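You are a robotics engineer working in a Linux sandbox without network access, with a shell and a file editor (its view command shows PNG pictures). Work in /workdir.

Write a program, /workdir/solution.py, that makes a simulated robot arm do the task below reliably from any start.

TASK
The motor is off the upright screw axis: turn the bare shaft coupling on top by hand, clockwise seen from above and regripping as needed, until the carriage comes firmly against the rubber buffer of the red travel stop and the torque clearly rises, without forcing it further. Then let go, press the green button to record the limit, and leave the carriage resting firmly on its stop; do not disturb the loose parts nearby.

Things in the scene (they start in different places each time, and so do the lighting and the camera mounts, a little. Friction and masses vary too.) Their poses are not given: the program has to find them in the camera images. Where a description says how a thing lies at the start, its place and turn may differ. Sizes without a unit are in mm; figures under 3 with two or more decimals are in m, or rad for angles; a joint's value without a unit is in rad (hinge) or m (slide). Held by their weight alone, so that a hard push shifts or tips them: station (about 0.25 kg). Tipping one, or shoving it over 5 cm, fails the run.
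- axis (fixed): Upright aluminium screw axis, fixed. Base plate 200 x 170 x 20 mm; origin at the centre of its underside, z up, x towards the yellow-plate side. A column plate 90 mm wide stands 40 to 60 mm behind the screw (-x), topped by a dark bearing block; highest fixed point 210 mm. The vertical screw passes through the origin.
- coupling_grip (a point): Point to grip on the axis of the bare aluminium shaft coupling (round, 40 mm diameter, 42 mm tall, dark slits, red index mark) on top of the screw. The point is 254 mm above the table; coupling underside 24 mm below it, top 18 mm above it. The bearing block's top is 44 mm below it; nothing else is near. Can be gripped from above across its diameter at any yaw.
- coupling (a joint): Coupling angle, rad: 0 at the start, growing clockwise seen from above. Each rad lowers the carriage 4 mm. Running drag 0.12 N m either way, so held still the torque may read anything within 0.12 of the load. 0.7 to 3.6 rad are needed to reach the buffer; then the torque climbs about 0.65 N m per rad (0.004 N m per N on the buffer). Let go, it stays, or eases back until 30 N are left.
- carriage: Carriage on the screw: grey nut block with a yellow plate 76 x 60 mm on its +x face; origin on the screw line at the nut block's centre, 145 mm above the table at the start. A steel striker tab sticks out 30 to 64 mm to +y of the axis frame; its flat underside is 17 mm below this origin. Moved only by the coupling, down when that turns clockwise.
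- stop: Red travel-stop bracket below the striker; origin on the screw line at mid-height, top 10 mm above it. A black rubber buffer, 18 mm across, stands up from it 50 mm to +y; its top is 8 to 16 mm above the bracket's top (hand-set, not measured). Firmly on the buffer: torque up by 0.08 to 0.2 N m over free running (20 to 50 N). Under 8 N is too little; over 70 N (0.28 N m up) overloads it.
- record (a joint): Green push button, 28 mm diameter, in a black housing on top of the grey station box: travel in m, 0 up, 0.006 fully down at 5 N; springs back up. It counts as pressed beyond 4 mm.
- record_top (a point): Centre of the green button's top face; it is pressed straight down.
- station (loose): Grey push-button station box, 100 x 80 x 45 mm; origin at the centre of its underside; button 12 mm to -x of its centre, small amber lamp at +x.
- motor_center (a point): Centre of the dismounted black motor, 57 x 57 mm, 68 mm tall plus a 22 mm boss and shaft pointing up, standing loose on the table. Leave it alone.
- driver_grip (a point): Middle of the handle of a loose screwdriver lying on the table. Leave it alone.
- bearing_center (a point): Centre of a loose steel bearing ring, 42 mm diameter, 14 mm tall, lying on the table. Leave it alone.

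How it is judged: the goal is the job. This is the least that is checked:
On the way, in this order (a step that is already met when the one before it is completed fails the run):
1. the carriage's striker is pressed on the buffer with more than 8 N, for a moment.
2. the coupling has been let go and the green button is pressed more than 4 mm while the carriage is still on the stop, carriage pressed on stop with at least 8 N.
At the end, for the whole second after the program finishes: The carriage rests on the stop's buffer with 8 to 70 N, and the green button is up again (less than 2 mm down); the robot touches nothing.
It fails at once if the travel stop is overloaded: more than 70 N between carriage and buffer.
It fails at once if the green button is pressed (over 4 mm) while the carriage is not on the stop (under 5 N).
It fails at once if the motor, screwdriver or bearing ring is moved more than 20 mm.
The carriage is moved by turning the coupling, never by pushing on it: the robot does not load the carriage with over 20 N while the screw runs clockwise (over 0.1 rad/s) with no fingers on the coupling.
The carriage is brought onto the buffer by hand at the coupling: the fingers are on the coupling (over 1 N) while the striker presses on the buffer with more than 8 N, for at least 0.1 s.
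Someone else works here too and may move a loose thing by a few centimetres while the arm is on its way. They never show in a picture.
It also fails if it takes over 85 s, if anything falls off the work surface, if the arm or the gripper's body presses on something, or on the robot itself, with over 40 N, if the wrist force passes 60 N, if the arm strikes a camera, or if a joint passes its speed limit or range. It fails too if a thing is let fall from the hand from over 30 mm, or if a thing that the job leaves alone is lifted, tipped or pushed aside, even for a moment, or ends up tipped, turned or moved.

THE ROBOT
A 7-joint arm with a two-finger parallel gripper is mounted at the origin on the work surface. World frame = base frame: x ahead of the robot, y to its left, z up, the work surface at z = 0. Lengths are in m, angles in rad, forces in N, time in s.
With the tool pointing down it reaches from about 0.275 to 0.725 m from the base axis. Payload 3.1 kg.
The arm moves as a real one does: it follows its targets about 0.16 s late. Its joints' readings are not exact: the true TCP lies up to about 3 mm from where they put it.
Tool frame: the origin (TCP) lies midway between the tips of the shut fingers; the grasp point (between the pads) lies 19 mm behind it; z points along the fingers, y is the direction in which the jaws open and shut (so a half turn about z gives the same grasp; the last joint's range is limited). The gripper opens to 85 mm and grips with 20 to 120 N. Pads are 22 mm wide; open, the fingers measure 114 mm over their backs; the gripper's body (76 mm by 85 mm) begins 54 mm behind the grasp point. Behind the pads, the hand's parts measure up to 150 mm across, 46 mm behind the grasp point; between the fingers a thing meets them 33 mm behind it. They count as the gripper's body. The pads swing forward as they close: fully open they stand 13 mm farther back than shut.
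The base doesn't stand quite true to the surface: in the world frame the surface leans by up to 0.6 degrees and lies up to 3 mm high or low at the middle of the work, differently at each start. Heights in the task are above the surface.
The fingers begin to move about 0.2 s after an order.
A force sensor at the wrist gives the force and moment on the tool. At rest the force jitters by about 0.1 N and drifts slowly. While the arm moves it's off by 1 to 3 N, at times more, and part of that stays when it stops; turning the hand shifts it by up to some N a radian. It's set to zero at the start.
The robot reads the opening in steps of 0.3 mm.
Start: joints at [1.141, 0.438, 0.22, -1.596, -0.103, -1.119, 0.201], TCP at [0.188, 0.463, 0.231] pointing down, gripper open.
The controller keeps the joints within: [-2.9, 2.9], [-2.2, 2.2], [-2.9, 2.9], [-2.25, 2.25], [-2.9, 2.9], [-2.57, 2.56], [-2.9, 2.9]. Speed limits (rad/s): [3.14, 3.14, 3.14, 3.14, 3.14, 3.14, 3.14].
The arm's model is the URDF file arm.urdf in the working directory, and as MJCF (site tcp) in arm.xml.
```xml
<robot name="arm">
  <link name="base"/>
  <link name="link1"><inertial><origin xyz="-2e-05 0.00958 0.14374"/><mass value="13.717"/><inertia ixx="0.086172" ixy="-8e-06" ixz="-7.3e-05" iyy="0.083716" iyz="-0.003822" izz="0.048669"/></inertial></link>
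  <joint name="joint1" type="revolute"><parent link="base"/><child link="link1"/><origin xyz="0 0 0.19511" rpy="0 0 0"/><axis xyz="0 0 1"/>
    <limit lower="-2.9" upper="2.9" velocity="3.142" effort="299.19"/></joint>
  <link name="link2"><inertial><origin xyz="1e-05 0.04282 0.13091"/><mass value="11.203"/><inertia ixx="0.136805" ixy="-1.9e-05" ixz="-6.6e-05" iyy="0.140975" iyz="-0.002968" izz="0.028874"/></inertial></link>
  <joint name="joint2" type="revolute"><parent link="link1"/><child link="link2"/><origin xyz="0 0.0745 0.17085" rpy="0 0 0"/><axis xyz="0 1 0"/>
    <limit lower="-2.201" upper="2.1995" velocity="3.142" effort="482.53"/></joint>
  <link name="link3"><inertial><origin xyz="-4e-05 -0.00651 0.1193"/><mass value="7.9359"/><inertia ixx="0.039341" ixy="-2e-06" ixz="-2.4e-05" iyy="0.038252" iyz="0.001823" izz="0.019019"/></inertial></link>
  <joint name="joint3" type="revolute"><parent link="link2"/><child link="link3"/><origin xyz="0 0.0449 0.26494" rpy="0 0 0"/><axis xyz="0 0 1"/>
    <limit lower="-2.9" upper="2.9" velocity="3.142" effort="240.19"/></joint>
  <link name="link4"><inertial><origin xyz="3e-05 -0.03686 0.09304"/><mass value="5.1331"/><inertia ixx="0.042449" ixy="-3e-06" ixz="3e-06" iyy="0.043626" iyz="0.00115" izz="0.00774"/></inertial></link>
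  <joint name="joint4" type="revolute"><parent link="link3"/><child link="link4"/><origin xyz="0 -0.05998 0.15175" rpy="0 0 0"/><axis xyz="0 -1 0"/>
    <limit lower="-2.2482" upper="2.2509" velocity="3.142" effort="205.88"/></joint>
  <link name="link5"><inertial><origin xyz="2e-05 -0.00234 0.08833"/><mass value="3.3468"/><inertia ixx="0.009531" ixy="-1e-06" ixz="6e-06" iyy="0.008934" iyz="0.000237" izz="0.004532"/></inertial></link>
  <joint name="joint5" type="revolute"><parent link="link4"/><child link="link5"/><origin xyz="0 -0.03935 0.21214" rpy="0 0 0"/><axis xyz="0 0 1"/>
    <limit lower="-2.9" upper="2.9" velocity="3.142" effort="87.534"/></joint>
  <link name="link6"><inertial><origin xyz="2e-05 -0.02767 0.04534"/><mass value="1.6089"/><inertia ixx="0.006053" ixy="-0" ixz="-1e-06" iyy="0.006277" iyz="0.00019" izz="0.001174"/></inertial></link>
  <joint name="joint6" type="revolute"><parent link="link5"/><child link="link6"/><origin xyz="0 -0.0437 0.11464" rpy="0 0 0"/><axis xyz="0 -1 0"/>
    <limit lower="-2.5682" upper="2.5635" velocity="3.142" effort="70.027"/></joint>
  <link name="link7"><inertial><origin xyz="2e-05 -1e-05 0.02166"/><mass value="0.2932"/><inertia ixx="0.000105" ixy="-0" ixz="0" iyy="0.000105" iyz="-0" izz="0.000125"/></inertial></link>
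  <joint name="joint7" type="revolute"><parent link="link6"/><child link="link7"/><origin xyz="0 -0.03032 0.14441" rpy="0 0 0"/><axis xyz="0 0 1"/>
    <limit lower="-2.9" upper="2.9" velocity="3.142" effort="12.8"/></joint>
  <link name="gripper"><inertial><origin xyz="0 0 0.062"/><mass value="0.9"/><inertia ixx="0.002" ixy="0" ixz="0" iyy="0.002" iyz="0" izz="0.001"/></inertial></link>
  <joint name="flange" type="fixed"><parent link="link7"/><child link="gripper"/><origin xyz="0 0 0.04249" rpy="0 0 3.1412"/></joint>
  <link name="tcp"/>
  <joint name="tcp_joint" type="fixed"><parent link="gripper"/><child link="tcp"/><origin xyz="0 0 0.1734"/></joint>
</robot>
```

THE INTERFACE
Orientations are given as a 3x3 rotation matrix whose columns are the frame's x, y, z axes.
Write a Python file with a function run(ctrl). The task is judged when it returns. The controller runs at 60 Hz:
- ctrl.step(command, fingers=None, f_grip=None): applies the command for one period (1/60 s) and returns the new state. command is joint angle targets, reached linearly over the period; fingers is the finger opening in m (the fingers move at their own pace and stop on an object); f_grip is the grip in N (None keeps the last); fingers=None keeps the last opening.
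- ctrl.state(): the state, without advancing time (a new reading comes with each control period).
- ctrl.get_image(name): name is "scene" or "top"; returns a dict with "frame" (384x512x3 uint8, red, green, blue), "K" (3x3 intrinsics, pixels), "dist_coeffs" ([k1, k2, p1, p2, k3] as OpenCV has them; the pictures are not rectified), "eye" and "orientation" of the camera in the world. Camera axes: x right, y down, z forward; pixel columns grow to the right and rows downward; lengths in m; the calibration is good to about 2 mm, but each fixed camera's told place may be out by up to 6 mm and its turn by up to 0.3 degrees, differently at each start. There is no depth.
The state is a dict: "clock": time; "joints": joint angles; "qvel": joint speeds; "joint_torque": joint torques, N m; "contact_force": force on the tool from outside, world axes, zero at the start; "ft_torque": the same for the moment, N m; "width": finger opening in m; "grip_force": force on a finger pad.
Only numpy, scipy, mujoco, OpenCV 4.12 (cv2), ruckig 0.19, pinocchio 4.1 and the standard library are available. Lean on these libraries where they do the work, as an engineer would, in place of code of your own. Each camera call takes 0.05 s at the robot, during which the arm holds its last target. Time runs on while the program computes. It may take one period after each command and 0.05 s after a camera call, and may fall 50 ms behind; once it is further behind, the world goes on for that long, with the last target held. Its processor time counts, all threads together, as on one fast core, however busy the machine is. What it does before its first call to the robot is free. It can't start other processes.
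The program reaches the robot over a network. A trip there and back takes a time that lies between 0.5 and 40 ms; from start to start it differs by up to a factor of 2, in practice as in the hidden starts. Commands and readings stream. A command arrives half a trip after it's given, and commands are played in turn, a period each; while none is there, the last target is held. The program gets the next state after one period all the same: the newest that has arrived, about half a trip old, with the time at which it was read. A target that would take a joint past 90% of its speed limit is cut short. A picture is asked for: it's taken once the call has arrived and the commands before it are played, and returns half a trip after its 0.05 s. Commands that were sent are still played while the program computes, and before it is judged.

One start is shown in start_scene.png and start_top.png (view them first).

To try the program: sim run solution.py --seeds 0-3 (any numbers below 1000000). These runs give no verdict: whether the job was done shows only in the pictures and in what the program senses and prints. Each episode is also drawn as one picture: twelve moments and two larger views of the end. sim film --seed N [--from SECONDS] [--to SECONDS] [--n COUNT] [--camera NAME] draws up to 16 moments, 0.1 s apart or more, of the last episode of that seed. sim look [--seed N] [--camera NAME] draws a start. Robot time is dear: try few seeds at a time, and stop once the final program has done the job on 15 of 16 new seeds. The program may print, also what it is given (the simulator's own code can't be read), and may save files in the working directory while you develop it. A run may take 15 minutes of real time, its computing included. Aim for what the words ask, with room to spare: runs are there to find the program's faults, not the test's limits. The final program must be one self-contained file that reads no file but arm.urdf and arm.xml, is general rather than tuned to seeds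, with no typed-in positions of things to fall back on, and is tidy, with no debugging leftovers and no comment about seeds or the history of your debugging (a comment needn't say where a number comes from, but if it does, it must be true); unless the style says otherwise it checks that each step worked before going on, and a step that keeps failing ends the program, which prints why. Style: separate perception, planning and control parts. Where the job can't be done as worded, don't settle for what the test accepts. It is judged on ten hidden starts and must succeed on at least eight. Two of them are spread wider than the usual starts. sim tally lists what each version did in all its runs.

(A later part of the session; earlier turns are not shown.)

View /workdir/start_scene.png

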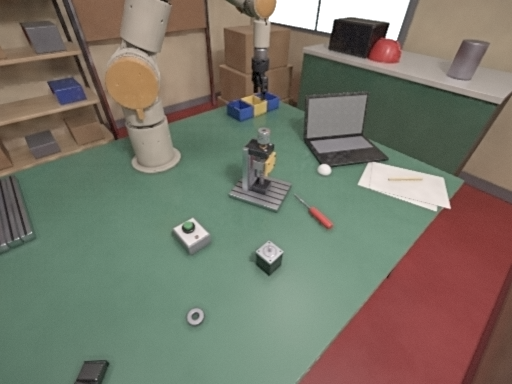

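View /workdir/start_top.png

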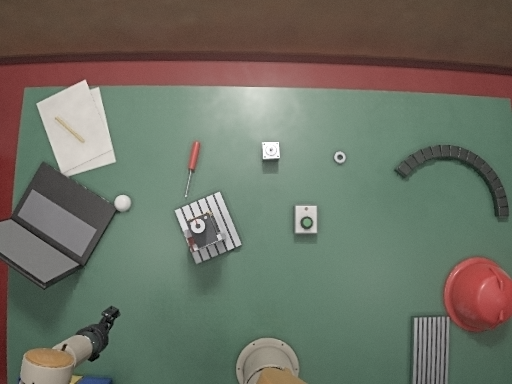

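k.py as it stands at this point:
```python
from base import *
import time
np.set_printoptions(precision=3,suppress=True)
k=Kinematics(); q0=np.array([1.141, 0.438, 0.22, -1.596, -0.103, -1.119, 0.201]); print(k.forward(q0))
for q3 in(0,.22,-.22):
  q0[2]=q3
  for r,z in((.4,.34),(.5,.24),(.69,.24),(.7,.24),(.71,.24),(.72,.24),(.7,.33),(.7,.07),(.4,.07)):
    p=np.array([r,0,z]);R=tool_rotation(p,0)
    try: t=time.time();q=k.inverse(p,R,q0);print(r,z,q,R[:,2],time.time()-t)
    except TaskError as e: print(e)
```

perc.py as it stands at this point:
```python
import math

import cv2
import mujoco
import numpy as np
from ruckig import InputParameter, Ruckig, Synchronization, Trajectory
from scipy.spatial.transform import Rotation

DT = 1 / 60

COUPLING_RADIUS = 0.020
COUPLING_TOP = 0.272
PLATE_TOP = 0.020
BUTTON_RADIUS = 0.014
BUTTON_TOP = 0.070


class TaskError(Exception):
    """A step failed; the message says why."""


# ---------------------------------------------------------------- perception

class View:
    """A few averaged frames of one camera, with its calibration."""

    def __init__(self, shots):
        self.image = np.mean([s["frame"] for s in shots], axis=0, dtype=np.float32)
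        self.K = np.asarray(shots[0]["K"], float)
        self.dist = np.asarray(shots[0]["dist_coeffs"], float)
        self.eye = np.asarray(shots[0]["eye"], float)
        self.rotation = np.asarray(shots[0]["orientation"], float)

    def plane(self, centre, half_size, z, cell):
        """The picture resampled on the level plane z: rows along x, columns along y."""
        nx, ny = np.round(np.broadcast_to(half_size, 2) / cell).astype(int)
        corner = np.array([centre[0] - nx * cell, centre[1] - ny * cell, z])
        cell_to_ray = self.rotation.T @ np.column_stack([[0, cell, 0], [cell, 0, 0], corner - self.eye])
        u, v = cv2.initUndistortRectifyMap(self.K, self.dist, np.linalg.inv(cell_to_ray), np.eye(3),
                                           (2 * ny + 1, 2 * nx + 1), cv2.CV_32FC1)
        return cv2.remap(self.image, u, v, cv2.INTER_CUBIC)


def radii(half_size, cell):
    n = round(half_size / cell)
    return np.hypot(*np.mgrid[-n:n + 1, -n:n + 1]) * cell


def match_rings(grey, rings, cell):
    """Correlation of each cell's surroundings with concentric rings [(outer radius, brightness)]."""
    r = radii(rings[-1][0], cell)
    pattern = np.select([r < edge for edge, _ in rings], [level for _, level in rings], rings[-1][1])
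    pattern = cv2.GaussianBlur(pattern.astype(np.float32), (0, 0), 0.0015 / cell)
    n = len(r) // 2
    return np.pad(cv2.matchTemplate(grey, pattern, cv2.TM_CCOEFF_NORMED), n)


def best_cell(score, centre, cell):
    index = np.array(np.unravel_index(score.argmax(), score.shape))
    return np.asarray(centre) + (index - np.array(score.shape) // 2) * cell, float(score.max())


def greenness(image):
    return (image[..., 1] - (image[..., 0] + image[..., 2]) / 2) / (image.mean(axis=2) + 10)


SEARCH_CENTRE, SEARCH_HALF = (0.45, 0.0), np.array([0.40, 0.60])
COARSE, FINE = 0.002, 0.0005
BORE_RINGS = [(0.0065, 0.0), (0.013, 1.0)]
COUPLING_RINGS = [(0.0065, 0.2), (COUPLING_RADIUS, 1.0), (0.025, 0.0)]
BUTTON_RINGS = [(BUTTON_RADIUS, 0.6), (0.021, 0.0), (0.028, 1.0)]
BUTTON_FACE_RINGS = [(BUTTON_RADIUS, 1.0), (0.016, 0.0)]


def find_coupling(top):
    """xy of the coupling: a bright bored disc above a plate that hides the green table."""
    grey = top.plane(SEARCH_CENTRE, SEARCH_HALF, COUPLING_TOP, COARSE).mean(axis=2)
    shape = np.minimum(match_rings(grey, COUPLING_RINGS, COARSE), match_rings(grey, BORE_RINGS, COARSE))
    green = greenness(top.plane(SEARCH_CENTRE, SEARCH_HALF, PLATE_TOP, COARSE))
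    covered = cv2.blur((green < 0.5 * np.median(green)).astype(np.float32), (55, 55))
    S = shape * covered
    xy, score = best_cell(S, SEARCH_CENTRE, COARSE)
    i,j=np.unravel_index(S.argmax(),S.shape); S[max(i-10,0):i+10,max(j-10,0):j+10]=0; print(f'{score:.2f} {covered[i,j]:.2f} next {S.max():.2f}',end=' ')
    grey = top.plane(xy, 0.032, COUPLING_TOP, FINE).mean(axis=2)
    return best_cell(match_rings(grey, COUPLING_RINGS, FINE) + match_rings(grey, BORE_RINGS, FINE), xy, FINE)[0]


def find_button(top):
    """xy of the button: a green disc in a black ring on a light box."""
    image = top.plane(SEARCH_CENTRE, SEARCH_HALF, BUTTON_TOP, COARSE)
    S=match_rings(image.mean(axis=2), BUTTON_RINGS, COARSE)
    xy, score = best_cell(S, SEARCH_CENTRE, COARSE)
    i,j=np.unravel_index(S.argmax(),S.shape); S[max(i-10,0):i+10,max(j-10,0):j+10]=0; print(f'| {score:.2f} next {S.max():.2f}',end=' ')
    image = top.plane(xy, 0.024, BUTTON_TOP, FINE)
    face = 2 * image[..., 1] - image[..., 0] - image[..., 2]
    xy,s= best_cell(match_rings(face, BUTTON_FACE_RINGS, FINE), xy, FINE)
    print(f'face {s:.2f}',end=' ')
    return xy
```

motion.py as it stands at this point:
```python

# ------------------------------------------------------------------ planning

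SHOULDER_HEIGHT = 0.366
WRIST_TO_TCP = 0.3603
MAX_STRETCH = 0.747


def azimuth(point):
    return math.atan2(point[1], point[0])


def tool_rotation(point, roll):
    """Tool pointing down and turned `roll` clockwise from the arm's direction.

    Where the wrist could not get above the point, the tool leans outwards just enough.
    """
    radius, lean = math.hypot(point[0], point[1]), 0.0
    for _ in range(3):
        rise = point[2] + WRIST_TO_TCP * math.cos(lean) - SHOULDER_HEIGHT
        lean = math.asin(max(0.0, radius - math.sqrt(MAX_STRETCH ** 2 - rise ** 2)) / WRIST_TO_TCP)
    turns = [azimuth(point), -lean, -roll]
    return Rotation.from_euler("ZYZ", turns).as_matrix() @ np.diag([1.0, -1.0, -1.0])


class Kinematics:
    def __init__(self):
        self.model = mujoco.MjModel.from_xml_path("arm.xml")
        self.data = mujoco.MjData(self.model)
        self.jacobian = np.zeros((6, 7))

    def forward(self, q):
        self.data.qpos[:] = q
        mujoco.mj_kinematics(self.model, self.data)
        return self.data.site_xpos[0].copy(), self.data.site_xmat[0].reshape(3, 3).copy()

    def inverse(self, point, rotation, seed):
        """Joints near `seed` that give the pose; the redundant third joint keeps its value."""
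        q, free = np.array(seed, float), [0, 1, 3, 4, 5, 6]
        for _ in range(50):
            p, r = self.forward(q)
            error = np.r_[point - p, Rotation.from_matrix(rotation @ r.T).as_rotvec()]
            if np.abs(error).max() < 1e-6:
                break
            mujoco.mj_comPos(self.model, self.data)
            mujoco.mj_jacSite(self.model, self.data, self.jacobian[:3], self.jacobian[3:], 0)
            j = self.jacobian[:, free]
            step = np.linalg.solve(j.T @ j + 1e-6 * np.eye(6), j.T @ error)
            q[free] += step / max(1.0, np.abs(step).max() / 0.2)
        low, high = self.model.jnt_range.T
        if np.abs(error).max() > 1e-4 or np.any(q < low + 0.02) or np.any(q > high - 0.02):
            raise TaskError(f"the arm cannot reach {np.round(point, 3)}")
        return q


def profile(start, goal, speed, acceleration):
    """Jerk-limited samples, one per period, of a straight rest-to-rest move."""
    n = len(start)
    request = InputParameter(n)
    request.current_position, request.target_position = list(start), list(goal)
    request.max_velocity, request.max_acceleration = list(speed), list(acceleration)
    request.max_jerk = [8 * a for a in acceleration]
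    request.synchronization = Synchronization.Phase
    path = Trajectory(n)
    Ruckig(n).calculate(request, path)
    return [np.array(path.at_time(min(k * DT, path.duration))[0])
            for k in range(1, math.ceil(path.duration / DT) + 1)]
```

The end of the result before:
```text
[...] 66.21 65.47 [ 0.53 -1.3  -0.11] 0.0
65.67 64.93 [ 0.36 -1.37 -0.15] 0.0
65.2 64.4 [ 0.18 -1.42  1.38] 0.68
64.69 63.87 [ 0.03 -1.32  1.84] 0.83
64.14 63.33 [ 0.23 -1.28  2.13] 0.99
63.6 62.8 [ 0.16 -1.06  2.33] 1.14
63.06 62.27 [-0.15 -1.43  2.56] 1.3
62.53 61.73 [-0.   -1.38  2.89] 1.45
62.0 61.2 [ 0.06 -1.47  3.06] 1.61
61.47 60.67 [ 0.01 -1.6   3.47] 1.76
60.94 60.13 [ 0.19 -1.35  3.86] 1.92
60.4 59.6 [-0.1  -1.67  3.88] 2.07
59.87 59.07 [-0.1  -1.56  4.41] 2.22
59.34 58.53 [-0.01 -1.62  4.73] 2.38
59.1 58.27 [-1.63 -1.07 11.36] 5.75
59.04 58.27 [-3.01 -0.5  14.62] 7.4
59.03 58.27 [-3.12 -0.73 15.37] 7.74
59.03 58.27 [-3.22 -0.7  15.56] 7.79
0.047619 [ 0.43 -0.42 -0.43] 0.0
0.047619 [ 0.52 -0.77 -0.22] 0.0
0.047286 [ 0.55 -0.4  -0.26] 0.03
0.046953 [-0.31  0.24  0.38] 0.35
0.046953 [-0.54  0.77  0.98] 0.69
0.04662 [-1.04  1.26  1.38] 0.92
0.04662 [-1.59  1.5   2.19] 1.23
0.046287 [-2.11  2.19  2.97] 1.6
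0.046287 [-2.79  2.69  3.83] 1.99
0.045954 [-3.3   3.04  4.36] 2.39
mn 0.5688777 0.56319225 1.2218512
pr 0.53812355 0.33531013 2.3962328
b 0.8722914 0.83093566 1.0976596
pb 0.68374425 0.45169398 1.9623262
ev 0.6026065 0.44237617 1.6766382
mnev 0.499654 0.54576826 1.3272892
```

```bash
cd /workdir; cat > solution.py <<'E'
"""Turn a screw axis by hand onto its travel stop, then press the button that records the limit.

The top camera finds the coupling, and two light touches with the finger pads centre the hand
on it. The wrist turns it until the torque rises over free running. The button is then located
afresh and pressed, and its spring travel is checked with the wrist force sensor.

Units are m, rad, N and s.
"""
import math

import cv2
import mujoco
import numpy as np
from ruckig import InputParameter, Ruckig, Synchronization, Trajectory
from scipy.spatial.transform import Rotation

DT = 1 / 60

# Dimensions of the parts; heights are above the table.
COUPLING_RADIUS = 0.020
COUPLING_TOP = 0.272
PLATE_TOP = 0.020
BUTTON_RADIUS = 0.014
BUTTON_TOP = 0.066
RUNNING_DRAG = 0.12


class TaskError(Exception):
    """A step failed; the message says why."""


# ---------------------------------------------------------------------------- perception

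SEARCH_CENTRE, SEARCH_HALF_SIZE = (0.45, 0.0), (0.40, 0.60)   # all the table within reach
COARSE, FINE = 0.002, 0.0005                                  # cell sizes of resampled pictures

# Patterns of concentric rings, as (outer radius, brightness).
COUPLING_RINGS = [(0.0065, 0.2), (COUPLING_RADIUS, 1.0), (0.025, 0.0)]
BORE_RINGS = [(0.0065, 0.0), (0.013, 1.0)]
BUTTON_RINGS = [(BUTTON_RADIUS, 0.6), (0.021, 0.0), (0.028, 1.0)]
BUTTON_FACE_RINGS = [(BUTTON_RADIUS, 1.0), (0.016, 0.0)]


class View:
    """A few averaged frames of one camera, with its calibration."""

    def __init__(self, shots):
        self.image = np.mean([shot["frame"] for shot in shots], axis=0, dtype=np.float32)
        self.K, self.distortion, self.eye, self.rotation = (
            np.asarray(shots[0][key], float) for key in ("K", "dist_coeffs", "eye", "orientation"))

    def plane(self, centre, half_size, z, cell):
        """The picture resampled on the level plane at z: rows along x, columns along y."""
        nx, ny = np.round(np.broadcast_to(half_size, 2) / cell).astype(int)
        corner = np.array([centre[0] - nx * cell, centre[1] - ny * cell, z])
        cell_to_ray = self.rotation.T @ np.column_stack([[0, cell, 0], [cell, 0, 0], corner - self.eye])
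        u, v = cv2.initUndistortRectifyMap(self.K, self.distortion, np.linalg.inv(cell_to_ray),
                                           np.eye(3), (2 * ny + 1, 2 * nx + 1), cv2.CV_32FC1)
        return cv2.remap(self.image, u, v, cv2.INTER_CUBIC)


def match_rings(picture, rings, cell):
    """How well the surroundings of each cell match a ring pattern, from 0 to 1."""
    edges, levels = zip(*rings)
    n = round(edges[-1] / cell)
    radius = np.hypot(*np.mgrid[-n:n + 1, -n:n + 1]) * cell
    pattern = np.select([radius < edge for edge in edges], levels, levels[-1]).astype(np.float32)
    pattern = cv2.GaussianBlur(pattern, (0, 0), 0.0015 / cell)
    return np.pad(cv2.matchTemplate(picture, pattern, cv2.TM_CCOEFF_NORMED).clip(0), n)


def best_cell(score, centre, cell):
    """The place and value of the highest score in a map centred on `centre`."""
    index = np.array(np.unravel_index(score.argmax(), score.shape))
    return np.asarray(centre) + (index - np.array(score.shape) // 2) * cell, float(score.max())


def greenness(image):
    return image[..., 1] - (image[..., 0] + image[..., 2]) / 2


def coupling_likeness(top, centre, half_size, cell):
    grey = top.plane(centre, half_size, COUPLING_TOP, cell).mean(axis=2)
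    return match_rings(grey, COUPLING_RINGS, cell) * match_rings(grey, BORE_RINGS, cell)


def find_coupling(top):
    """xy of the coupling (a bright bored disc over a plate that hides the green table), or None."""
    ground = top.plane(SEARCH_CENTRE, SEARCH_HALF_SIZE, PLATE_TOP, COARSE)
    green = greenness(ground) / (ground.mean(axis=2) + 10)
    on_plate = cv2.blur((green < 0.5 * np.median(green)).astype(np.float32), (55, 55))
    likeness = coupling_likeness(top, SEARCH_CENTRE, SEARCH_HALF_SIZE, COARSE)
    xy, score = best_cell(likeness * on_plate, SEARCH_CENTRE, COARSE)
    if score < 0.36:
        return None
    return best_cell(coupling_likeness(top, xy, 0.032, FINE), xy, FINE)[0]


def find_button(top):
    """xy of the button (a green disc in a black ring on a light box), or None."""
    grey = top.plane(SEARCH_CENTRE, SEARCH_HALF_SIZE, BUTTON_TOP, COARSE).mean(axis=2)
    xy, ring_score = best_cell(match_rings(grey, BUTTON_RINGS, COARSE), SEARCH_CENTRE, COARSE)
    green = greenness(top.plane(xy, 0.024, BUTTON_TOP, FINE))
    xy, face_score = best_cell(match_rings(green, BUTTON_FACE_RINGS, FINE), xy, FINE)
    return xy if ring_score > 0.72 and face_score > 0.7 else None


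def button_stayed(before, after, xy):
    """Whether two views of one camera show the button's surroundings in the same place."""
    patch = before.plane(xy, 0.035, BUTTON_TOP, COARSE)
    area = after.plane(xy, 0.095, BUTTON_TOP, COARSE)
    shift, score = best_cell(cv2.matchTemplate(area, patch, cv2.TM_CCOEFF_NORMED), (0, 0), COARSE)
    return score > 0.7 and np.linalg.norm(shift) < 0.005


# ------------------------------------------------------------------------------ planning

SHOULDER_HEIGHT = 0.366
WRIST_TO_TCP = 0.360
MAX_STRETCH = 0.747          # shoulder to wrist, with the elbow still a little bent

TRAVEL_HEIGHT = 0.33         # TCP heights: clear of everything on the table,
GRIP_HEIGHT = 0.238          # with the pads on the middle of the coupling,
HOVER_HEIGHT = 0.12          # and over the button without hiding it from the scene camera
LOOK_RADIUS = 0.32           # drawn in this far, the arm is out of the top camera's way
FIRST_ROLL, LAST_ROLL = -2.55, 2.3   # the wrist's stroke


def azimuth(point):
    return math.atan2(point[1], point[0])


def cylindrical(point):
    return azimuth(point), math.hypot(point[0], point[1]), point[2]


def cartesian(angle, radius, z):
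    return np.array([radius * math.cos(angle), radius * math.sin(angle), z])


def wrap(angle, period):
    return (angle + period / 2) % period - period / 2


def tool_rotation(point, roll):
    """The tool pointing down, turned `roll` clockwise (from above) from the arm's direction.

    Where the wrist could not get above the point, the tool leans outwards just enough.
    """
    angle, radius, z = cylindrical(point)
    lean = 0.0
    for _ in range(3):
        rise = z + WRIST_TO_TCP * math.cos(lean) - SHOULDER_HEIGHT
        lean = math.asin(max(0.0, radius - math.sqrt(MAX_STRETCH ** 2 - rise ** 2)) / WRIST_TO_TCP)
    return Rotation.from_euler("ZYZ", [angle, -lean, -roll]).as_matrix() @ np.diag([1, -1, -1])


def elbow_swivel(radius):
    """A value for the redundant third joint that keeps the elbow off both ends of its travel."""
    return float(np.interp(radius, [0.32, 0.55], [-0.2, 0.22]))


def roll_facing(xy, obstacle):
    """The roll at xy that turns the hand's narrow side towards an obstacle."""
    return wrap(azimuth(xy) - azimuth(obstacle - xy), math.pi)


def profile(start, goal, speed, acceleration):
    """Samples, one per period, of a jerk-limited move from rest to rest."""
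    request = InputParameter(len(start))
    request.current_position, request.target_position = start, goal
    request.max_velocity, request.max_acceleration = speed, acceleration
    request.max_jerk = [8 * a for a in acceleration]
    request.synchronization = Synchronization.Phase
    path = Trajectory(len(start))
    Ruckig(len(start)).calculate(request, path)
    return [path.at_time(min(k * DT, path.duration))[0]
            for k in range(1, math.ceil(path.duration / DT) + 1)]


class Kinematics:
    def __init__(self):
        self.model = mujoco.MjModel.from_xml_path("arm.xml")
        self.data = mujoco.MjData(self.model)
        self.site = self.model.site("tcp").id

    def forward(self, joints):
        self.data.qpos[:] = joints
        mujoco.mj_kinematics(self.model, self.data)
        tcp = self.data.site(self.site)
        return tcp.xpos.copy(), tcp.xmat.reshape(3, 3).copy()

    def inverse(self, point, rotation, swivel, near):
        """Joints close to `near` that give the TCP pose with the third joint at `swivel`."""
        joints, free, jacobian = np.array(near, float), [0, 1, 3, 4, 5, 6], np.zeros((6, 7))
        joints[2] = swivel
        for _ in range(30):
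            p, r = self.forward(joints)
            error = np.r_[point - p, Rotation.from_matrix(rotation @ r.T).as_rotvec()]
            if np.abs(error).max() < 1e-6:
                break
            mujoco.mj_comPos(self.model, self.data)
            mujoco.mj_jacSite(self.model, self.data, jacobian[:3], jacobian[3:], self.site)
            j = jacobian[:, free]
            joints[free] += np.linalg.solve(j.T @ j + 1e-6 * np.eye(6), j.T @ error)
        low, high = self.model.jnt_range.T
        if np.abs(error).max() > 1e-4 or np.any(joints < low + 0.02) or np.any(joints > high - 0.02):
            raise TaskError(f"the arm cannot reach {np.round(point, 3)}")
        return joints


# ------------------------------------------------------------------------------- control

OPEN, SHUT = 0.085, 0.0
LIGHT_GRIP, FIRM_GRIP = 20.0, 45.0


class Arm:
    """Holds the commanded pose and finger setting, and streams them to the robot."""

    def __init__(self, ctrl, kinematics):
        self.ctrl, self.kinematics = ctrl, kinematics
        self.state = ctrl.state()
        self.joints = np.array(self.state["joints"], float)
        self.point, rotation = kinematics.forward(self.joints)
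        self.roll = wrap(azimuth(self.point) - azimuth(rotation[:, 0]), 2 * math.pi)
        self.swivel = self.joints[2]
        self.opening, self.grip = OPEN, LIGHT_GRIP

    @property
    def force(self):
        return np.asarray(self.state["contact_force"])

    @property
    def torque(self):
        """The moment that resists a clockwise turn."""
        return self.state["ft_torque"][2]

    @property
    def measured_point(self):
        return self.kinematics.forward(self.state["joints"])[0]

    def step(self):
        rotation = tool_rotation(self.point, self.roll)
        self.joints = self.kinematics.inverse(self.point, rotation, self.swivel, self.joints)
        self.state = self.ctrl.step(self.joints, self.opening, self.grip)

    def hold(self, seconds):
        """Keep the pose; returns the mean force and torque over that time."""
        readings = []
        for _ in range(round(seconds / DT)):
            self.step()
            readings.append(np.r_[self.force, self.torque])
        mean = np.mean(readings, axis=0)
        return mean[:3], mean[3]

    def wait_until(self, condition, timeout):
        for _ in range(round(timeout / DT)):
            if condition():
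                return True
            self.step()
        return False

    def move(self, xy, z, roll=None, speed=0.3):
        """Move through free space along an arc about the base; back out and fail on a collision."""
        goal = cylindrical([*xy, z])
        path = profile([*cylindrical(self.point), self.roll, self.swivel],
                       [*goal, self.roll if roll is None else roll, elbow_swivel(goal[1])],
                       [2 * speed, speed, speed, 1.8, 0.8], [2.0, 1.0, 1.0, 5.0, 2.0])
        tare = self.force
        for k, pose in enumerate(path):
            self._go(pose)
            if np.linalg.norm(self.force - tare) > 20:
                for earlier in reversed(path[max(0, k - 45):k]):
                    self._go(earlier)
                raise TaskError(f"the hand hit something near {np.round(self.point, 3)}")

    def _go(self, pose):
        self.point, self.roll, self.swivel = cartesian(*pose[:3]), pose[3], pose[4]
        self.step()

    def settle(self):
        """Wait for the arm to catch up with its target."""
        self.hold(0.3)
        self.wait_until(lambda: np.linalg.norm(self.measured_point - self.point) < 0.0004, 1.0)
        if np.linalg.norm(self.measured_point - self.point) > 0.005:
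            raise TaskError("the arm did not arrive at its target")

    def set_fingers(self, opening):
        self.opening, self.grip = opening, LIGHT_GRIP
        if not self.wait_until(lambda: abs(self.state["width"] - opening) < 0.002, 2.5):
            raise TaskError(f"the fingers did not reach an opening of {opening * 1000:.0f} mm")

    def look(self, camera):
        return View([self.ctrl.get_image(camera) for _ in range(3)])


class TorqueWatch:
    """Tracks how far the torque stands above free running, whose reading drifts as the hand turns."""

    def __init__(self):
        self.angles, self.torques = [], []
        self.free_running = None
        self.rise = self.peak = 0.0

    def begin_stroke(self, tare):
        self.tare, self.recent = tare, []

    def update(self, turned, torque):
        self.recent.append(torque - self.tare)
        level = np.mean(self.recent[-6:])
        if len(self.recent) > 30:          # the turn has got going
            self.angles.append(turned)
            self.torques.append(self.recent[-1])
        if self.rise < 0.04:               # the baseline is frozen once the buffer is felt
            first, last = np.searchsorted(self.angles, [turned - 0.6, turned - 0.2])
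            if last - first >= 10:
                self.free_running = float(np.median(self.torques[first:last]))
        self.rise = level - (RUNNING_DRAG if self.free_running is None else self.free_running)
        self.peak = max(self.peak, self.rise)


# ---------------------------------------------------------------------------------- task

TURN_SPEED = 0.3
STOP_RISE = 0.095            # the arm's lag adds about 0.05 N m to this
FIRM_RISE = (0.08, 0.20)
MAX_TURN = 6.0
PRESS_SPEED = 0.004
PRESS_FORCE = 6.5            # more than the button's spring can give, so it has bottomed out
MIN_BUTTON_TRAVEL = 0.0048


def locate(arm, finder, name):
    for _ in range(3):
        xy = finder(arm.look("top"))
        if xy is not None:
            return xy
        arm.hold(0.3)
    raise TaskError(f"the {name} is not to be seen")


def feel_centre(arm, opening):
    """Close slowly from `opening` until a pad touches the coupling, and let go again.

    The spare opening at that moment is twice the hand's offset along the jaws, and the force
    tells which pad it was. Returns the coupling's xy, corrected in that direction.
    """
    arm.set_fingers(opening)
    arm.settle()
    tare, _ = arm.hold(0.15)
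    jaws = tool_rotation(arm.point, arm.roll)[:, 1]
    while arm.state["grip_force"] < 0.3 and abs((arm.force - tare) @ jaws) < 1.5:
        if arm.opening < 2 * COUPLING_RADIUS - 0.008:
            raise TaskError("the coupling is not between the fingers")
        arm.opening -= 0.010 * DT
        arm.step()
    offset = max(0.0, arm.state["width"] / 2 - COUPLING_RADIUS)
    touched_at = arm.measured_point
    arm.opening = opening
    push, _ = arm.hold(0.15)
    arm.set_fingers(opening)
    return (touched_at + math.copysign(offset, (push - tare) @ jaws) * jaws)[:2]


def centre_on_coupling(arm, xy):
    """Lower the open hand around the coupling and centre it in two directions; returns its xy."""
    arm.move(arm.point[:2], TRAVEL_HEIGHT)
    arm.move(xy, TRAVEL_HEIGHT, FIRST_ROLL + math.pi / 2, speed=0.4)
    arm.move(xy, GRIP_HEIGHT, speed=0.08)
    xy = feel_centre(arm, 0.074)
    arm.move(xy, GRIP_HEIGHT, FIRST_ROLL)
    xy = feel_centre(arm, 0.074)
    arm.move(xy, GRIP_HEIGHT)
    return xy


def grip_coupling(arm):
    """Grip firmly without side load, recentring if need be; returns the torque read with a free hand."""
    clear = 2 * COUPLING_RADIUS + 0.012
    for _ in range(3):
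        arm.set_fingers(clear)
        arm.settle()
        tare, torque_tare = arm.hold(0.25)
        while arm.opening > 2 * COUPLING_RADIUS - 0.008:
            arm.opening -= 0.02 * DT
            arm.step()
        arm.grip = FIRM_GRIP
        arm.hold(0.3)
        load = arm.hold(0.15)[0] - tare
        holding = abs(arm.state["width"] - 2 * COUPLING_RADIUS) < 0.003 and arm.state["grip_force"] > 15
        if holding and np.linalg.norm(load[:2]) < 12 and abs(load[2]) < 25:
            return torque_tare
        arm.move(feel_centre(arm, clear + 0.008), GRIP_HEIGHT)
    raise TaskError("no sound grip on the coupling")


def turn_to_stop(arm):
    """Turn clockwise until the carriage is firmly on the buffer, regripping when the wrist runs out."""
    watch, turned = TorqueWatch(), 0.0
    while True:
        watch.begin_stroke(grip_coupling(arm))
        speed = 0.0
        # A stroke may run a little over, so that it does not end halfway into the buffer.
        while watch.rise < STOP_RISE and arm.roll < LAST_ROLL + (0.15 if watch.rise > 0.03 else 0.0):
            if turned > MAX_TURN:
                raise TaskError(f"no rise in torque after {turned:.1f} rad")
            if np.linalg.norm(arm.force) > 45 or arm.state["grip_force"] < 10:
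                raise TaskError("the grip on the coupling is strained or lost")
            speed = min(TURN_SPEED, speed + 1.5 * DT)
            arm.roll += speed * DT
            turned += speed * DT
            arm.step()
            watch.update(turned, arm.torque)
        for _ in range(round(0.5 / DT)):
            arm.step()
            watch.update(turned, arm.torque)
        arm.set_fingers(OPEN)
        if watch.peak >= STOP_RISE:
            break
        arm.move(arm.point[:2], GRIP_HEIGHT, FIRST_ROLL)
    if watch.free_running is None:
        raise TaskError("the coupling was stiff from the start, before it could have reached the stop")
    if not FIRM_RISE[0] <= watch.peak <= FIRM_RISE[1]:
        raise TaskError(f"the torque rose by {watch.peak:.2f} N m, outside the firm range")
    print(f"on the stop after {turned:.2f} rad: torque {watch.peak:.3f} N m "
          f"over free running at {watch.free_running:.3f}")


def press(arm, xy):
    """Press down at xy until something is solid, then rise; returns the travel felt before that."""
    arm.move(xy, BUTTON_TOP + 0.012, speed=0.1)
    arm.settle()
    tare, _ = arm.hold(0.2)
    heights, forces = [], []
    while arm.point[2] > BUTTON_TOP - 0.018 and not (forces and np.mean(forces[-2:]) > PRESS_FORCE):
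        arm.point[2] -= PRESS_SPEED * DT
        arm.step()
        heights.append(arm.measured_point[2])
        forces.append(arm.force[2] - tare[2])
    arm.hold(0.3)
    arm.move(xy, HOVER_HEIGHT, speed=0.1)
    if np.mean(forces[-2:]) <= PRESS_FORCE:
        return 0.0
    last_free = np.flatnonzero(np.r_[0.0, forces] < 0.7)[-1]
    return heights[last_free] - heights[-1]


def press_button(arm, axis_xy, camera_error):
    """Press the button where it is now, looking again if it moves or does not give way."""
    seen = None
    for _ in range(4):
        arm.move(arm.point[:2], TRAVEL_HEIGHT)
        arm.opening = SHUT
        arm.move(cartesian(azimuth(arm.point), LOOK_RADIUS, 0)[:2], TRAVEL_HEIGHT, 0.0)
        arm.hold(0.2)
        before = arm.look("scene")
        previous, seen = seen, locate(arm, find_button, "button")
        confirmed = previous is not None and np.linalg.norm(seen - previous) < 0.003
        xy = seen + camera_error
        arm.move(xy, TRAVEL_HEIGHT, roll_facing(xy, axis_xy), speed=0.4)
        arm.set_fingers(SHUT)
        arm.move(xy, HOVER_HEIGHT)
        arm.hold(0.3)
        if not confirmed and not button_stayed(before, arm.look("scene"), seen):
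            print("the station seems to have moved; looking again")
            continue
        travel = press(arm, xy)
        if travel >= MIN_BUTTON_TRAVEL:
            print(f"button pressed through {travel * 1000:.1f} mm")
            return
        print(f"the button gave only {travel * 1000:.1f} mm; looking again")
    raise TaskError("the button could not be pressed")


def run(ctrl):
    kinematics = Kinematics()
    arm = Arm(ctrl, kinematics)
    try:
        seen = locate(arm, find_coupling, "coupling")
        felt = centre_on_coupling(arm, seen)
        print(f"coupling at {np.round(felt, 3)}, {np.linalg.norm(felt - seen) * 1000:.1f} mm from where it was seen")
        turn_to_stop(arm)
        press_button(arm, felt, camera_error=felt - seen)
        arm.hold(0.5)
        print("done")
    except TaskError as error:
        print(f"stopped: {error}")
        arm.ctrl.step(arm.joints, OPEN if arm.opening > SHUT else SHUT, LIGHT_GRIP)
E
cat > wrap.txt <<'E'

_run=run
def run(ctrl):
    import pickle,sys
    LOG=[];K=Kinematics();IM=[]
    st=Arm.step;lk=Arm.look
    def step(a):
        st(a);f=sys._getframe(1)
        while f.f_code.co_name in('hold','wait_until','_go','settle','set_fingers'):f=f.f_back
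        LOG.append(dict(a.state,tag=f.f_code.co_name[:5],cmd=np.r_[a.point,a.roll,a.opening],q=a.joints.copy(),p=K.forward(a.state['joints'])[0]))
    def look(a,n):
        v=lk(a,n);IM.append((n,a.state['clock'],dict(v.__dict__)));return v
    Arm.step=step;Arm.look=look
    try:_run(ctrl)
    finally:
        nm=f'{int(IM[0][2]["eye"][0]*1e5)}';print('log',nm)
        pickle.dump(LOG,open(f'/workdir/data/log_{nm}.pkl','wb'));pickle.dump(IM,open(f'/workdir/data/im_{nm}.pkl','wb'))
        for tag in('feel_','grip_','turn_','press'):
            print(tag,'Fmax %.1f'%max([np.linalg.norm(l['contact_force']) for l in LOG if l['tag']==tag]+[0]),end='; ')
        T=[l for l in LOG if l['tag']=='turn_' and l['qvel'][6]>.25]
        if len(T)>80: t=np.array([l['joint_torque'][6] for l in T]);print('tau7 rise %.3f'%(t[-10:].max()-np.median(t[-110:-60])),end='; ')
        print('buttons',[np.round(b,3) if (b:=find_button(type('V',(View,),{'__init__':lambda s:s.__dict__.update(d)})())) is not None else None for n,t,d in IM if n=='top'])
E
cat solution.py wrap.txt > dev.py; sim run dev.py --seeds 0-3
```

```text
seed 0: ran (3.53 s)
  peaks (forces smoothed over 0.04 s; joint_speed as a share of its limit): {'wrist_N': 4.12, 'joint_speed': 0.72}
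  printed:
    stopped: the arm cannot reach [0.604 0.301 0.33 ]
    log 47895
    feel_ Fmax 0.0; grip_ Fmax 0.0; turn_ Fmax 0.0; press Fmax 0.0; buttons [array([ 0.57 , -0.096])]
seed 1: ran (39.79 s, 0.09 s of it while the program computed)
  peaks (forces smoothed over 0.04 s; joint_speed as a share of its limit): {'wrist_N': 14.6, 'joint_speed': 0.57}
  printed:
    coupling at [ 0.606 -0.182], 8.8 mm from where it was seen
    on the stop after 2.22 rad: torque 0.137 N m over free running at 0.167
    button pressed through 6.1 mm
    done
    log 47215
    feel_ Fmax 5.9; grip_ Fmax 13.8; turn_ Fmax 8.9; press Fmax 14.9; tau7 rise 0.140; buttons [array([0.507, 0.166]), array([0.507, 0.166])]
seed 2: ran (39.68 s, 0.11 s of it while the program computed)
  peaks (forces smoothed over 0.04 s; joint_speed as a share of its limit): {'wrist_N': 15.16, 'joint_speed': 0.58}
  printed:
    coupling at [0.528 0.223], 7.5 mm from where it was seen
    on the stop after 2.13 rad: torque 0.138 N m over free running at 0.083
    button pressed through 6.1 mm
    done
    log 47032
    feel_ Fmax 15.6; grip_ Fmax 7.5; turn_ Fmax 7.5; press Fmax 16.2; tau7 rise 0.130; buttons [array([ 0.511, -0.101]), array([ 0.511, -0.101])]
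seed 3: ran (43.21 s, 0.07 s of it while the program computed)
  peaks (forces smoothed over 0.04 s; joint_speed as a share of its limit): {'wrist_N': 14.93, 'joint_speed': 0.57}
  printed:
    coupling at [ 0.46 -0.12], 4.2 mm from where it was seen
    on the stop after 2.86 rad: torque 0.135 N m over free running at 0.085
    button pressed through 6.1 mm
    done
    log 47253
    feel_ Fmax 10.2; grip_ Fmax 7.9; turn_ Fmax 9.7; press Fmax 14.8; tau7 rise 0.118; buttons [array([0.51 , 0.108]), array([0.51 , 0.108])]
seed 0 drawn, picture: /workdir/pics/film_18_0.png
seed 1 drawn, picture: /workdir/pics/film_18_1.png
seed 2 drawn, picture: /workdir/pics/film_18_2.png
seed 3 drawn, picture: /workdir/pics/film_18_3.png
4 run
```

```bash
cd /workdir; python3 pl.py 47215 0 99 pics/a.png; cat > k.py <<'E'
import solution as S,numpy as np
k=S.Kinematics()
for q3 in(0,.1,.22,.35,.5):
  for z in(.238,.33):
    q=np.array([0,.9,q3,-.7,0,-1.5,0]);r=.6
    try:
        while 1:
            q=k.inverse(np.array([r,0,z]),np.diag([1.,-1,-1]),q3,q);r+=.0005
    except S.TaskError: print(q3,z,round(r,4),round(np.hypot(r,z+.36-.366),4),q.round(2))
E
python3 k.py
```

View /workdir/pics/a.png

```text
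0 0.238 0.7085 0.7455 [ 0.08  1.23  0.   -0.06 -0.   -1.86  0.08]
0 0.33 0.6715 0.7456 [ 0.08  1.1   0.   -0.04 -0.   -2.    0.08]
0.1 0.238 0.709 0.746 [ 0.07  1.21  0.1  -0.08 -0.1  -1.86  0.08]
0.1 0.33 0.672 0.746 [ 0.08  1.08  0.1  -0.06 -0.1  -2.    0.08]
0.22 0.238 0.71 0.7469 [ 0.06  1.16  0.22 -0.15 -0.21 -1.84  0.09]
0.22 0.33 0.673 0.7469 [ 0.06  1.03  0.22 -0.13 -0.21 -1.98  0.09]
0.35 0.238 0.712 0.7488 [ 0.04  1.13  0.35 -0.2  -0.33 -1.83  0.11]
0.35 0.33 0.675 0.7487 [ 0.04  0.99  0.35 -0.2  -0.32 -1.96  0.11]
0.5 0.238 0.715 0.7517 [-0.    1.08  0.5  -0.27 -0.45 -1.81  0.13]
0.5 0.33 0.678 0.7514 [-0.    0.94  0.5  -0.28 -0.43 -1.94  0.14]
```

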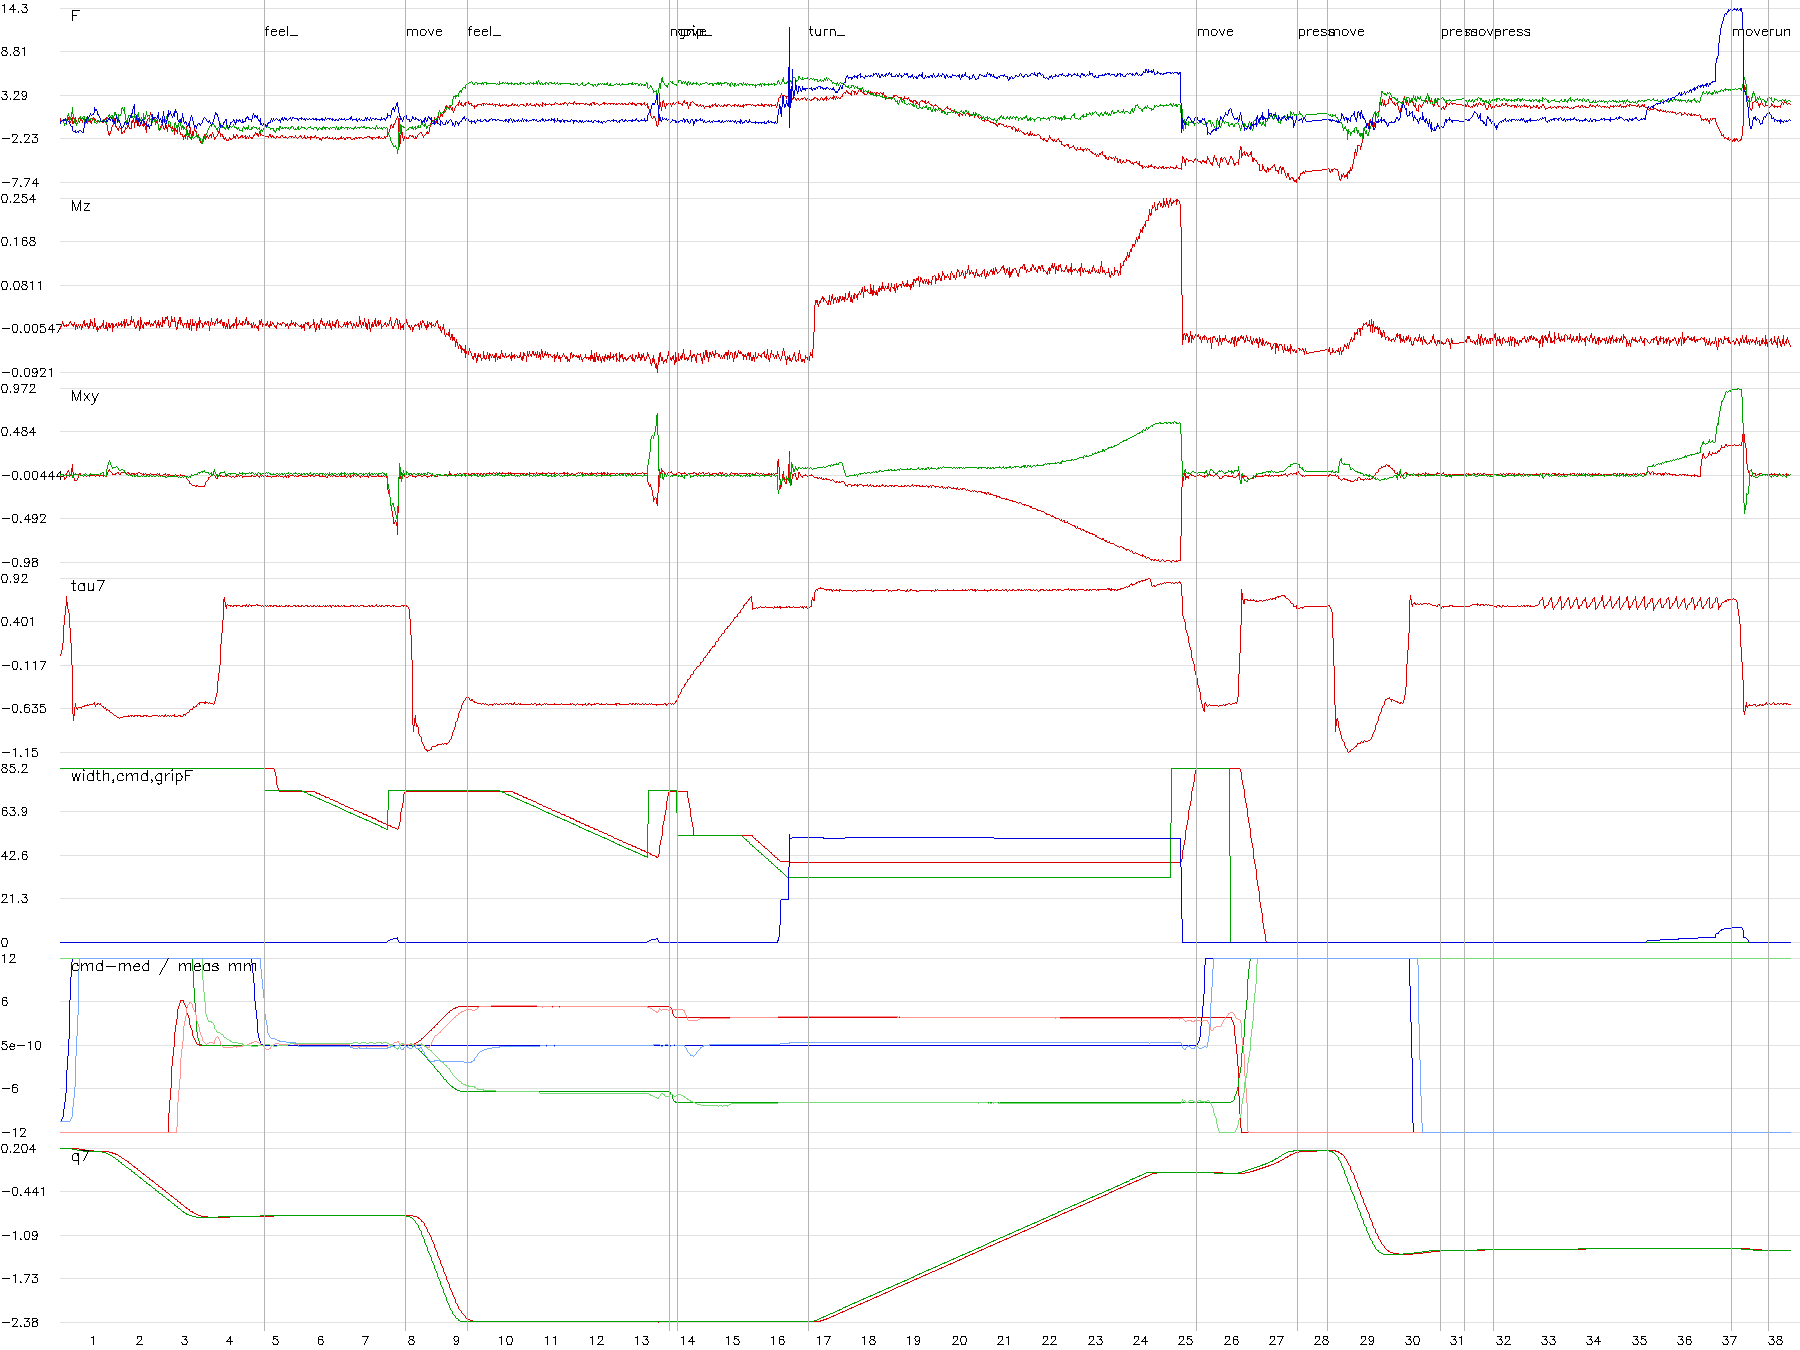

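```bash
cd /workdir; python3 - <<'E'
s=open('solution.py').read()
def rep(a,b):
    global s
    assert s.count(a)==1,a
    s=s.replace(a,b)
rep("MAX_STRETCH = 0.747          # shoulder to wrist, with the elbow still a little bent\n","")
rep("""    lean = 0.0
""","""    stretch = np.interp(z, [GRIP_HEIGHT, TRAVEL_HEIGHT], [0.748, 0.725])   # shoulder to wrist, at most
    lean = 0.0
""")
rep("MAX_STRETCH ** 2","stretch ** 2")
rep("[0.32, 0.55], [-0.2, 0.22]","[0.32, 0.70], [-0.2, 0.5]")
a=s.index("class TorqueWatch");b=s.index("# ---------------------------------------------------------------------------------- task")
s=s[:a]+'''class TorqueWatch:
    """Tracks how far the torque stands above free running.

    The sensor's zero drifts as the hand turns, so free running is read from a stretch of the
    stroke shortly behind the present angle. Until a stroke is long enough for that, the level
    at the beginning of the first stroke stands in, or else the nominal drag.
    """

    def __init__(self):
        self.first_level = None

    def begin_stroke(self, tare):
        self.tare, self.rolls, self.torques = tare, [], []
        self.free_running = RUNNING_DRAG if self.first_level is None else self.first_level
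        self.rise = self.peak = 0.0

    def update(self, roll, torque):
        self.rolls.append(roll)
        self.torques.append(torque - self.tare)
        got_going = self.rolls[0] + 0.12
        first, last = np.searchsorted(self.rolls, [max(got_going, roll - 0.6), roll - 0.25])
        if last - first >= 10:
            self.free_running = float(np.median(self.torques[first:last]))
            if self.first_level is None:
                self.first_level = self.free_running
        self.rise = np.mean(self.torques[-6:]) - self.free_running
        self.peak = max(self.peak, self.rise)


'''+s[b:]
rep("""        # A stroke may run a little over, so that it does not end halfway into the buffer.
        while watch.rise < STOP_RISE and arm.roll < LAST_ROLL + (0.15 if watch.rise > 0.03 else 0.0):
""","""        while watch.rise < STOP_RISE and arm.roll < LAST_ROLL:
""")
s=s.replace("watch.update(turned, ","watch.update(arm.roll, ")
rep("if watch.free_running is None:","if watch.first_level is None:")
rep("STOP_RISE = 0.095            # the arm's lag adds about 0.05 N m to this","STOP_RISE = 0.10             # the arm's lag adds about 0.04 N m to this")
rep("""        arm.ctrl.step(arm.joints, OPEN if arm.opening > SHUT else SHUT, LIGHT_GRIP)
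""","""        arm.abandon()
""")
rep("""    def look(self, camera):""","""    def abandon(self):
        \"\"\"Stay at the last valid target, letting go of the coupling if it is held.\"\"\"
        self.ctrl.step(self.joints, OPEN if self.opening > SHUT else SHUT, LIGHT_GRIP)

    def look(self, camera):""")
rep("""        print(f"coupling at {np.round(felt, 3)}, {np.linalg.norm(felt - seen) * 1000:.1f} mm from where it was seen")
        turn_to_stop(arm)
        press_button(arm, felt, camera_error=felt - seen)
""","""        camera_error = felt - seen
        print(f"coupling at {np.round(felt, 3)}, "
              f"{np.linalg.norm(camera_error) * 1000:.1f} mm from where it was seen")
        turn_to_stop(arm)
        press_button(arm, felt, camera_error)
""")
open('solution.py','w').write(s)
E
cat > k.py <<'E'
from solution import *
class C:
    def __init__(s): s.q=np.array([1.141, 0.438, 0.22, -1.596, -0.103, -1.119, 0.201]);s.Q=[]
    def state(s): return dict(joints=s.q,contact_force=np.zeros(3))
    def step(s,q,*a): s.q=q;s.Q.append(q);return s.state()
for c,b in [((.72,0),(.5,.25)),((.62,-.35),(.36,.1)),((.64,.3),(.34,0)),((.38,-.1),(.7,.2)),((.38,.3),(.63,-.35)),((.4,-.36),(.6,.38)),((.34,0),(.4,-.35))]:
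    c=np.array(c);b=np.array(b);k=C();a=Arm(k,Kinematics())
    try:
        a.move(a.point[:2],.33);a.move(c,.33,FIRST_ROLL+1.57,.4);a.move(c,GRIP_HEIGHT,speed=.08);a.move(c,GRIP_HEIGHT,FIRST_ROLL);a.move(c,GRIP_HEIGHT,LAST_ROLL);a.move(c,.33)
        a.move(cartesian(azimuth(c),LOOK_RADIUS,0)[:2],.33,0.);a.move(b,.33,roll_facing(b,c),.4);a.move(b,.12);a.move(b,.048,speed=.1)
    except TaskError as e: print(e)
    Q=np.array(k.Q);print(c,b,(abs(np.diff(Q,axis=0)).max(0)*60).round(1),abs(Q).max(0).round(2),Q[:,3].max().round(2))
E
python3 k.py && cat solution.py wrap.txt > dev.py && sim run dev.py --seeds 0,5,176,113
```

```text
[0.72 0.  ] [0.5  0.25] [0.9 1.1 0.6 2.3 0.7 1.2 1.9] [1.21 1.02 0.5  1.8  0.43 1.73 2.53] -0.42
[ 0.62 -0.35] [0.36 0.1 ] [0.9 1.1 0.5 2.2 0.7 1.2 1.9] [1.21 1.02 0.5  2.06 0.43 1.74 2.53] -0.42
[0.64 0.3 ] [0.34 0.  ] [1.  1.1 0.5 2.2 0.7 1.1 1.9] [1.21 0.99 0.5  2.12 0.42 1.73 2.53] -0.47
[ 0.38 -0.1 ] [0.7 0.2] [0.7 1.5 0.7 3.1 0.9 1.6 1.8] [1.21 1.16 0.5  1.83 0.47 1.73 2.43] -0.42
[0.38 0.3 ] [ 0.63 -0.35] [1.3 1.2 0.5 2.2 0.7 1.3 1.8] [1.21 1.13 0.5  1.8  0.47 1.73 2.45] -0.42
[ 0.4  -0.36] [0.6  0.38] [0.9 1.1 0.4 2.2 0.6 1.5 1.9] [1.21 1.09 0.5  1.8  0.47 1.74 2.49] -0.44
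[0.34 0.  ] [ 0.4  -0.35] [1.3 0.4 0.4 0.7 0.2 0.8 1.8] [1.21 0.77 0.22 1.95 0.2  1.44 2.44] -1.25
seed 0: ran (35.84 s, 0.08 s of it while the program computed)
  peaks (forces smoothed over 0.04 s; joint_speed as a share of its limit): {'wrist_N': 13.75, 'joint_speed': 0.57}
  printed:
    coupling at [0.642 0.253], 6.8 mm from where it was seen
    on the stop after 1.39 rad: torque 0.138 N m over free running at 0.150
    button pressed through 6.0 mm
    done
    log 47895
    feel_ Fmax 17.9; grip_ Fmax 13.3; turn_ Fmax 12.8; press Fmax 14.3; tau7 rise 0.114; buttons [array([ 0.57 , -0.096]), array([ 0.57 , -0.096])]
seed 5: ran (39.49 s, 0.06 s of it while the program computed)
  peaks (forces smoothed over 0.04 s; joint_speed as a share of its limit): {'wrist_N': 11.21, 'joint_speed': 0.57}
  printed:
    coupling at [ 0.516 -0.312], 3.7 mm from where it was seen
    on the stop after 1.73 rad: torque 0.143 N m over free running at 0.120
    button pressed through 6.1 mm
    done
    log 47141
    feel_ Fmax 5.5; grip_ Fmax 12.2; turn_ Fmax 9.3; press Fmax 11.3; tau7 rise 0.151; buttons [array([0.628, 0.289]), array([0.628, 0.289])]
seed 176: ran (40.21 s, 0.07 s of it while the program computed)
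  peaks (forces smoothed over 0.04 s; joint_speed as a share of its limit): {'wrist_N': 12.16, 'joint_speed': 0.59}
  printed:
    coupling at [0.652 0.243], 4.4 mm from where it was seen
    on the stop after 2.45 rad: torque 0.150 N m over free running at 0.132
    button pressed through 6.1 mm
    done
    log 48907
    feel_ Fmax 12.7; grip_ Fmax 7.8; turn_ Fmax 8.9; press Fmax 13.1; tau7 rise 0.098; buttons [array([ 0.621, -0.18 ]), array([ 0.621, -0.18 ])]
seed 113: ran (38.62 s, 0.07 s of it while the program computed)
  peaks (forces smoothed over 0.04 s; joint_speed as a share of its limit): {'wrist_N': 15.07, 'joint_speed': 0.59}
  printed:
    coupling at [0.521 0.044], 6.1 mm from where it was seen
    on the stop after 2.19 rad: torque 0.131 N m over free running at -0.068
    button pressed through 6.1 mm
    done
    log 47529
    feel_ Fmax 15.6; grip_ Fmax 12.3; turn_ Fmax 7.0; press Fmax 15.2; tau7 rise 0.106; buttons [array([ 0.534, -0.128]), array([ 0.534, -0.127])]
seed 0 drawn, picture: /workdir/pics/film_22_0.png
seed 5 drawn, picture: /workdir/pics/film_22_5.png
seed 113 drawn, picture: /workdir/pics/film_22_113.png
seed 176 drawn, picture: /workdir/pics/film_22_176.png
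4 run
```

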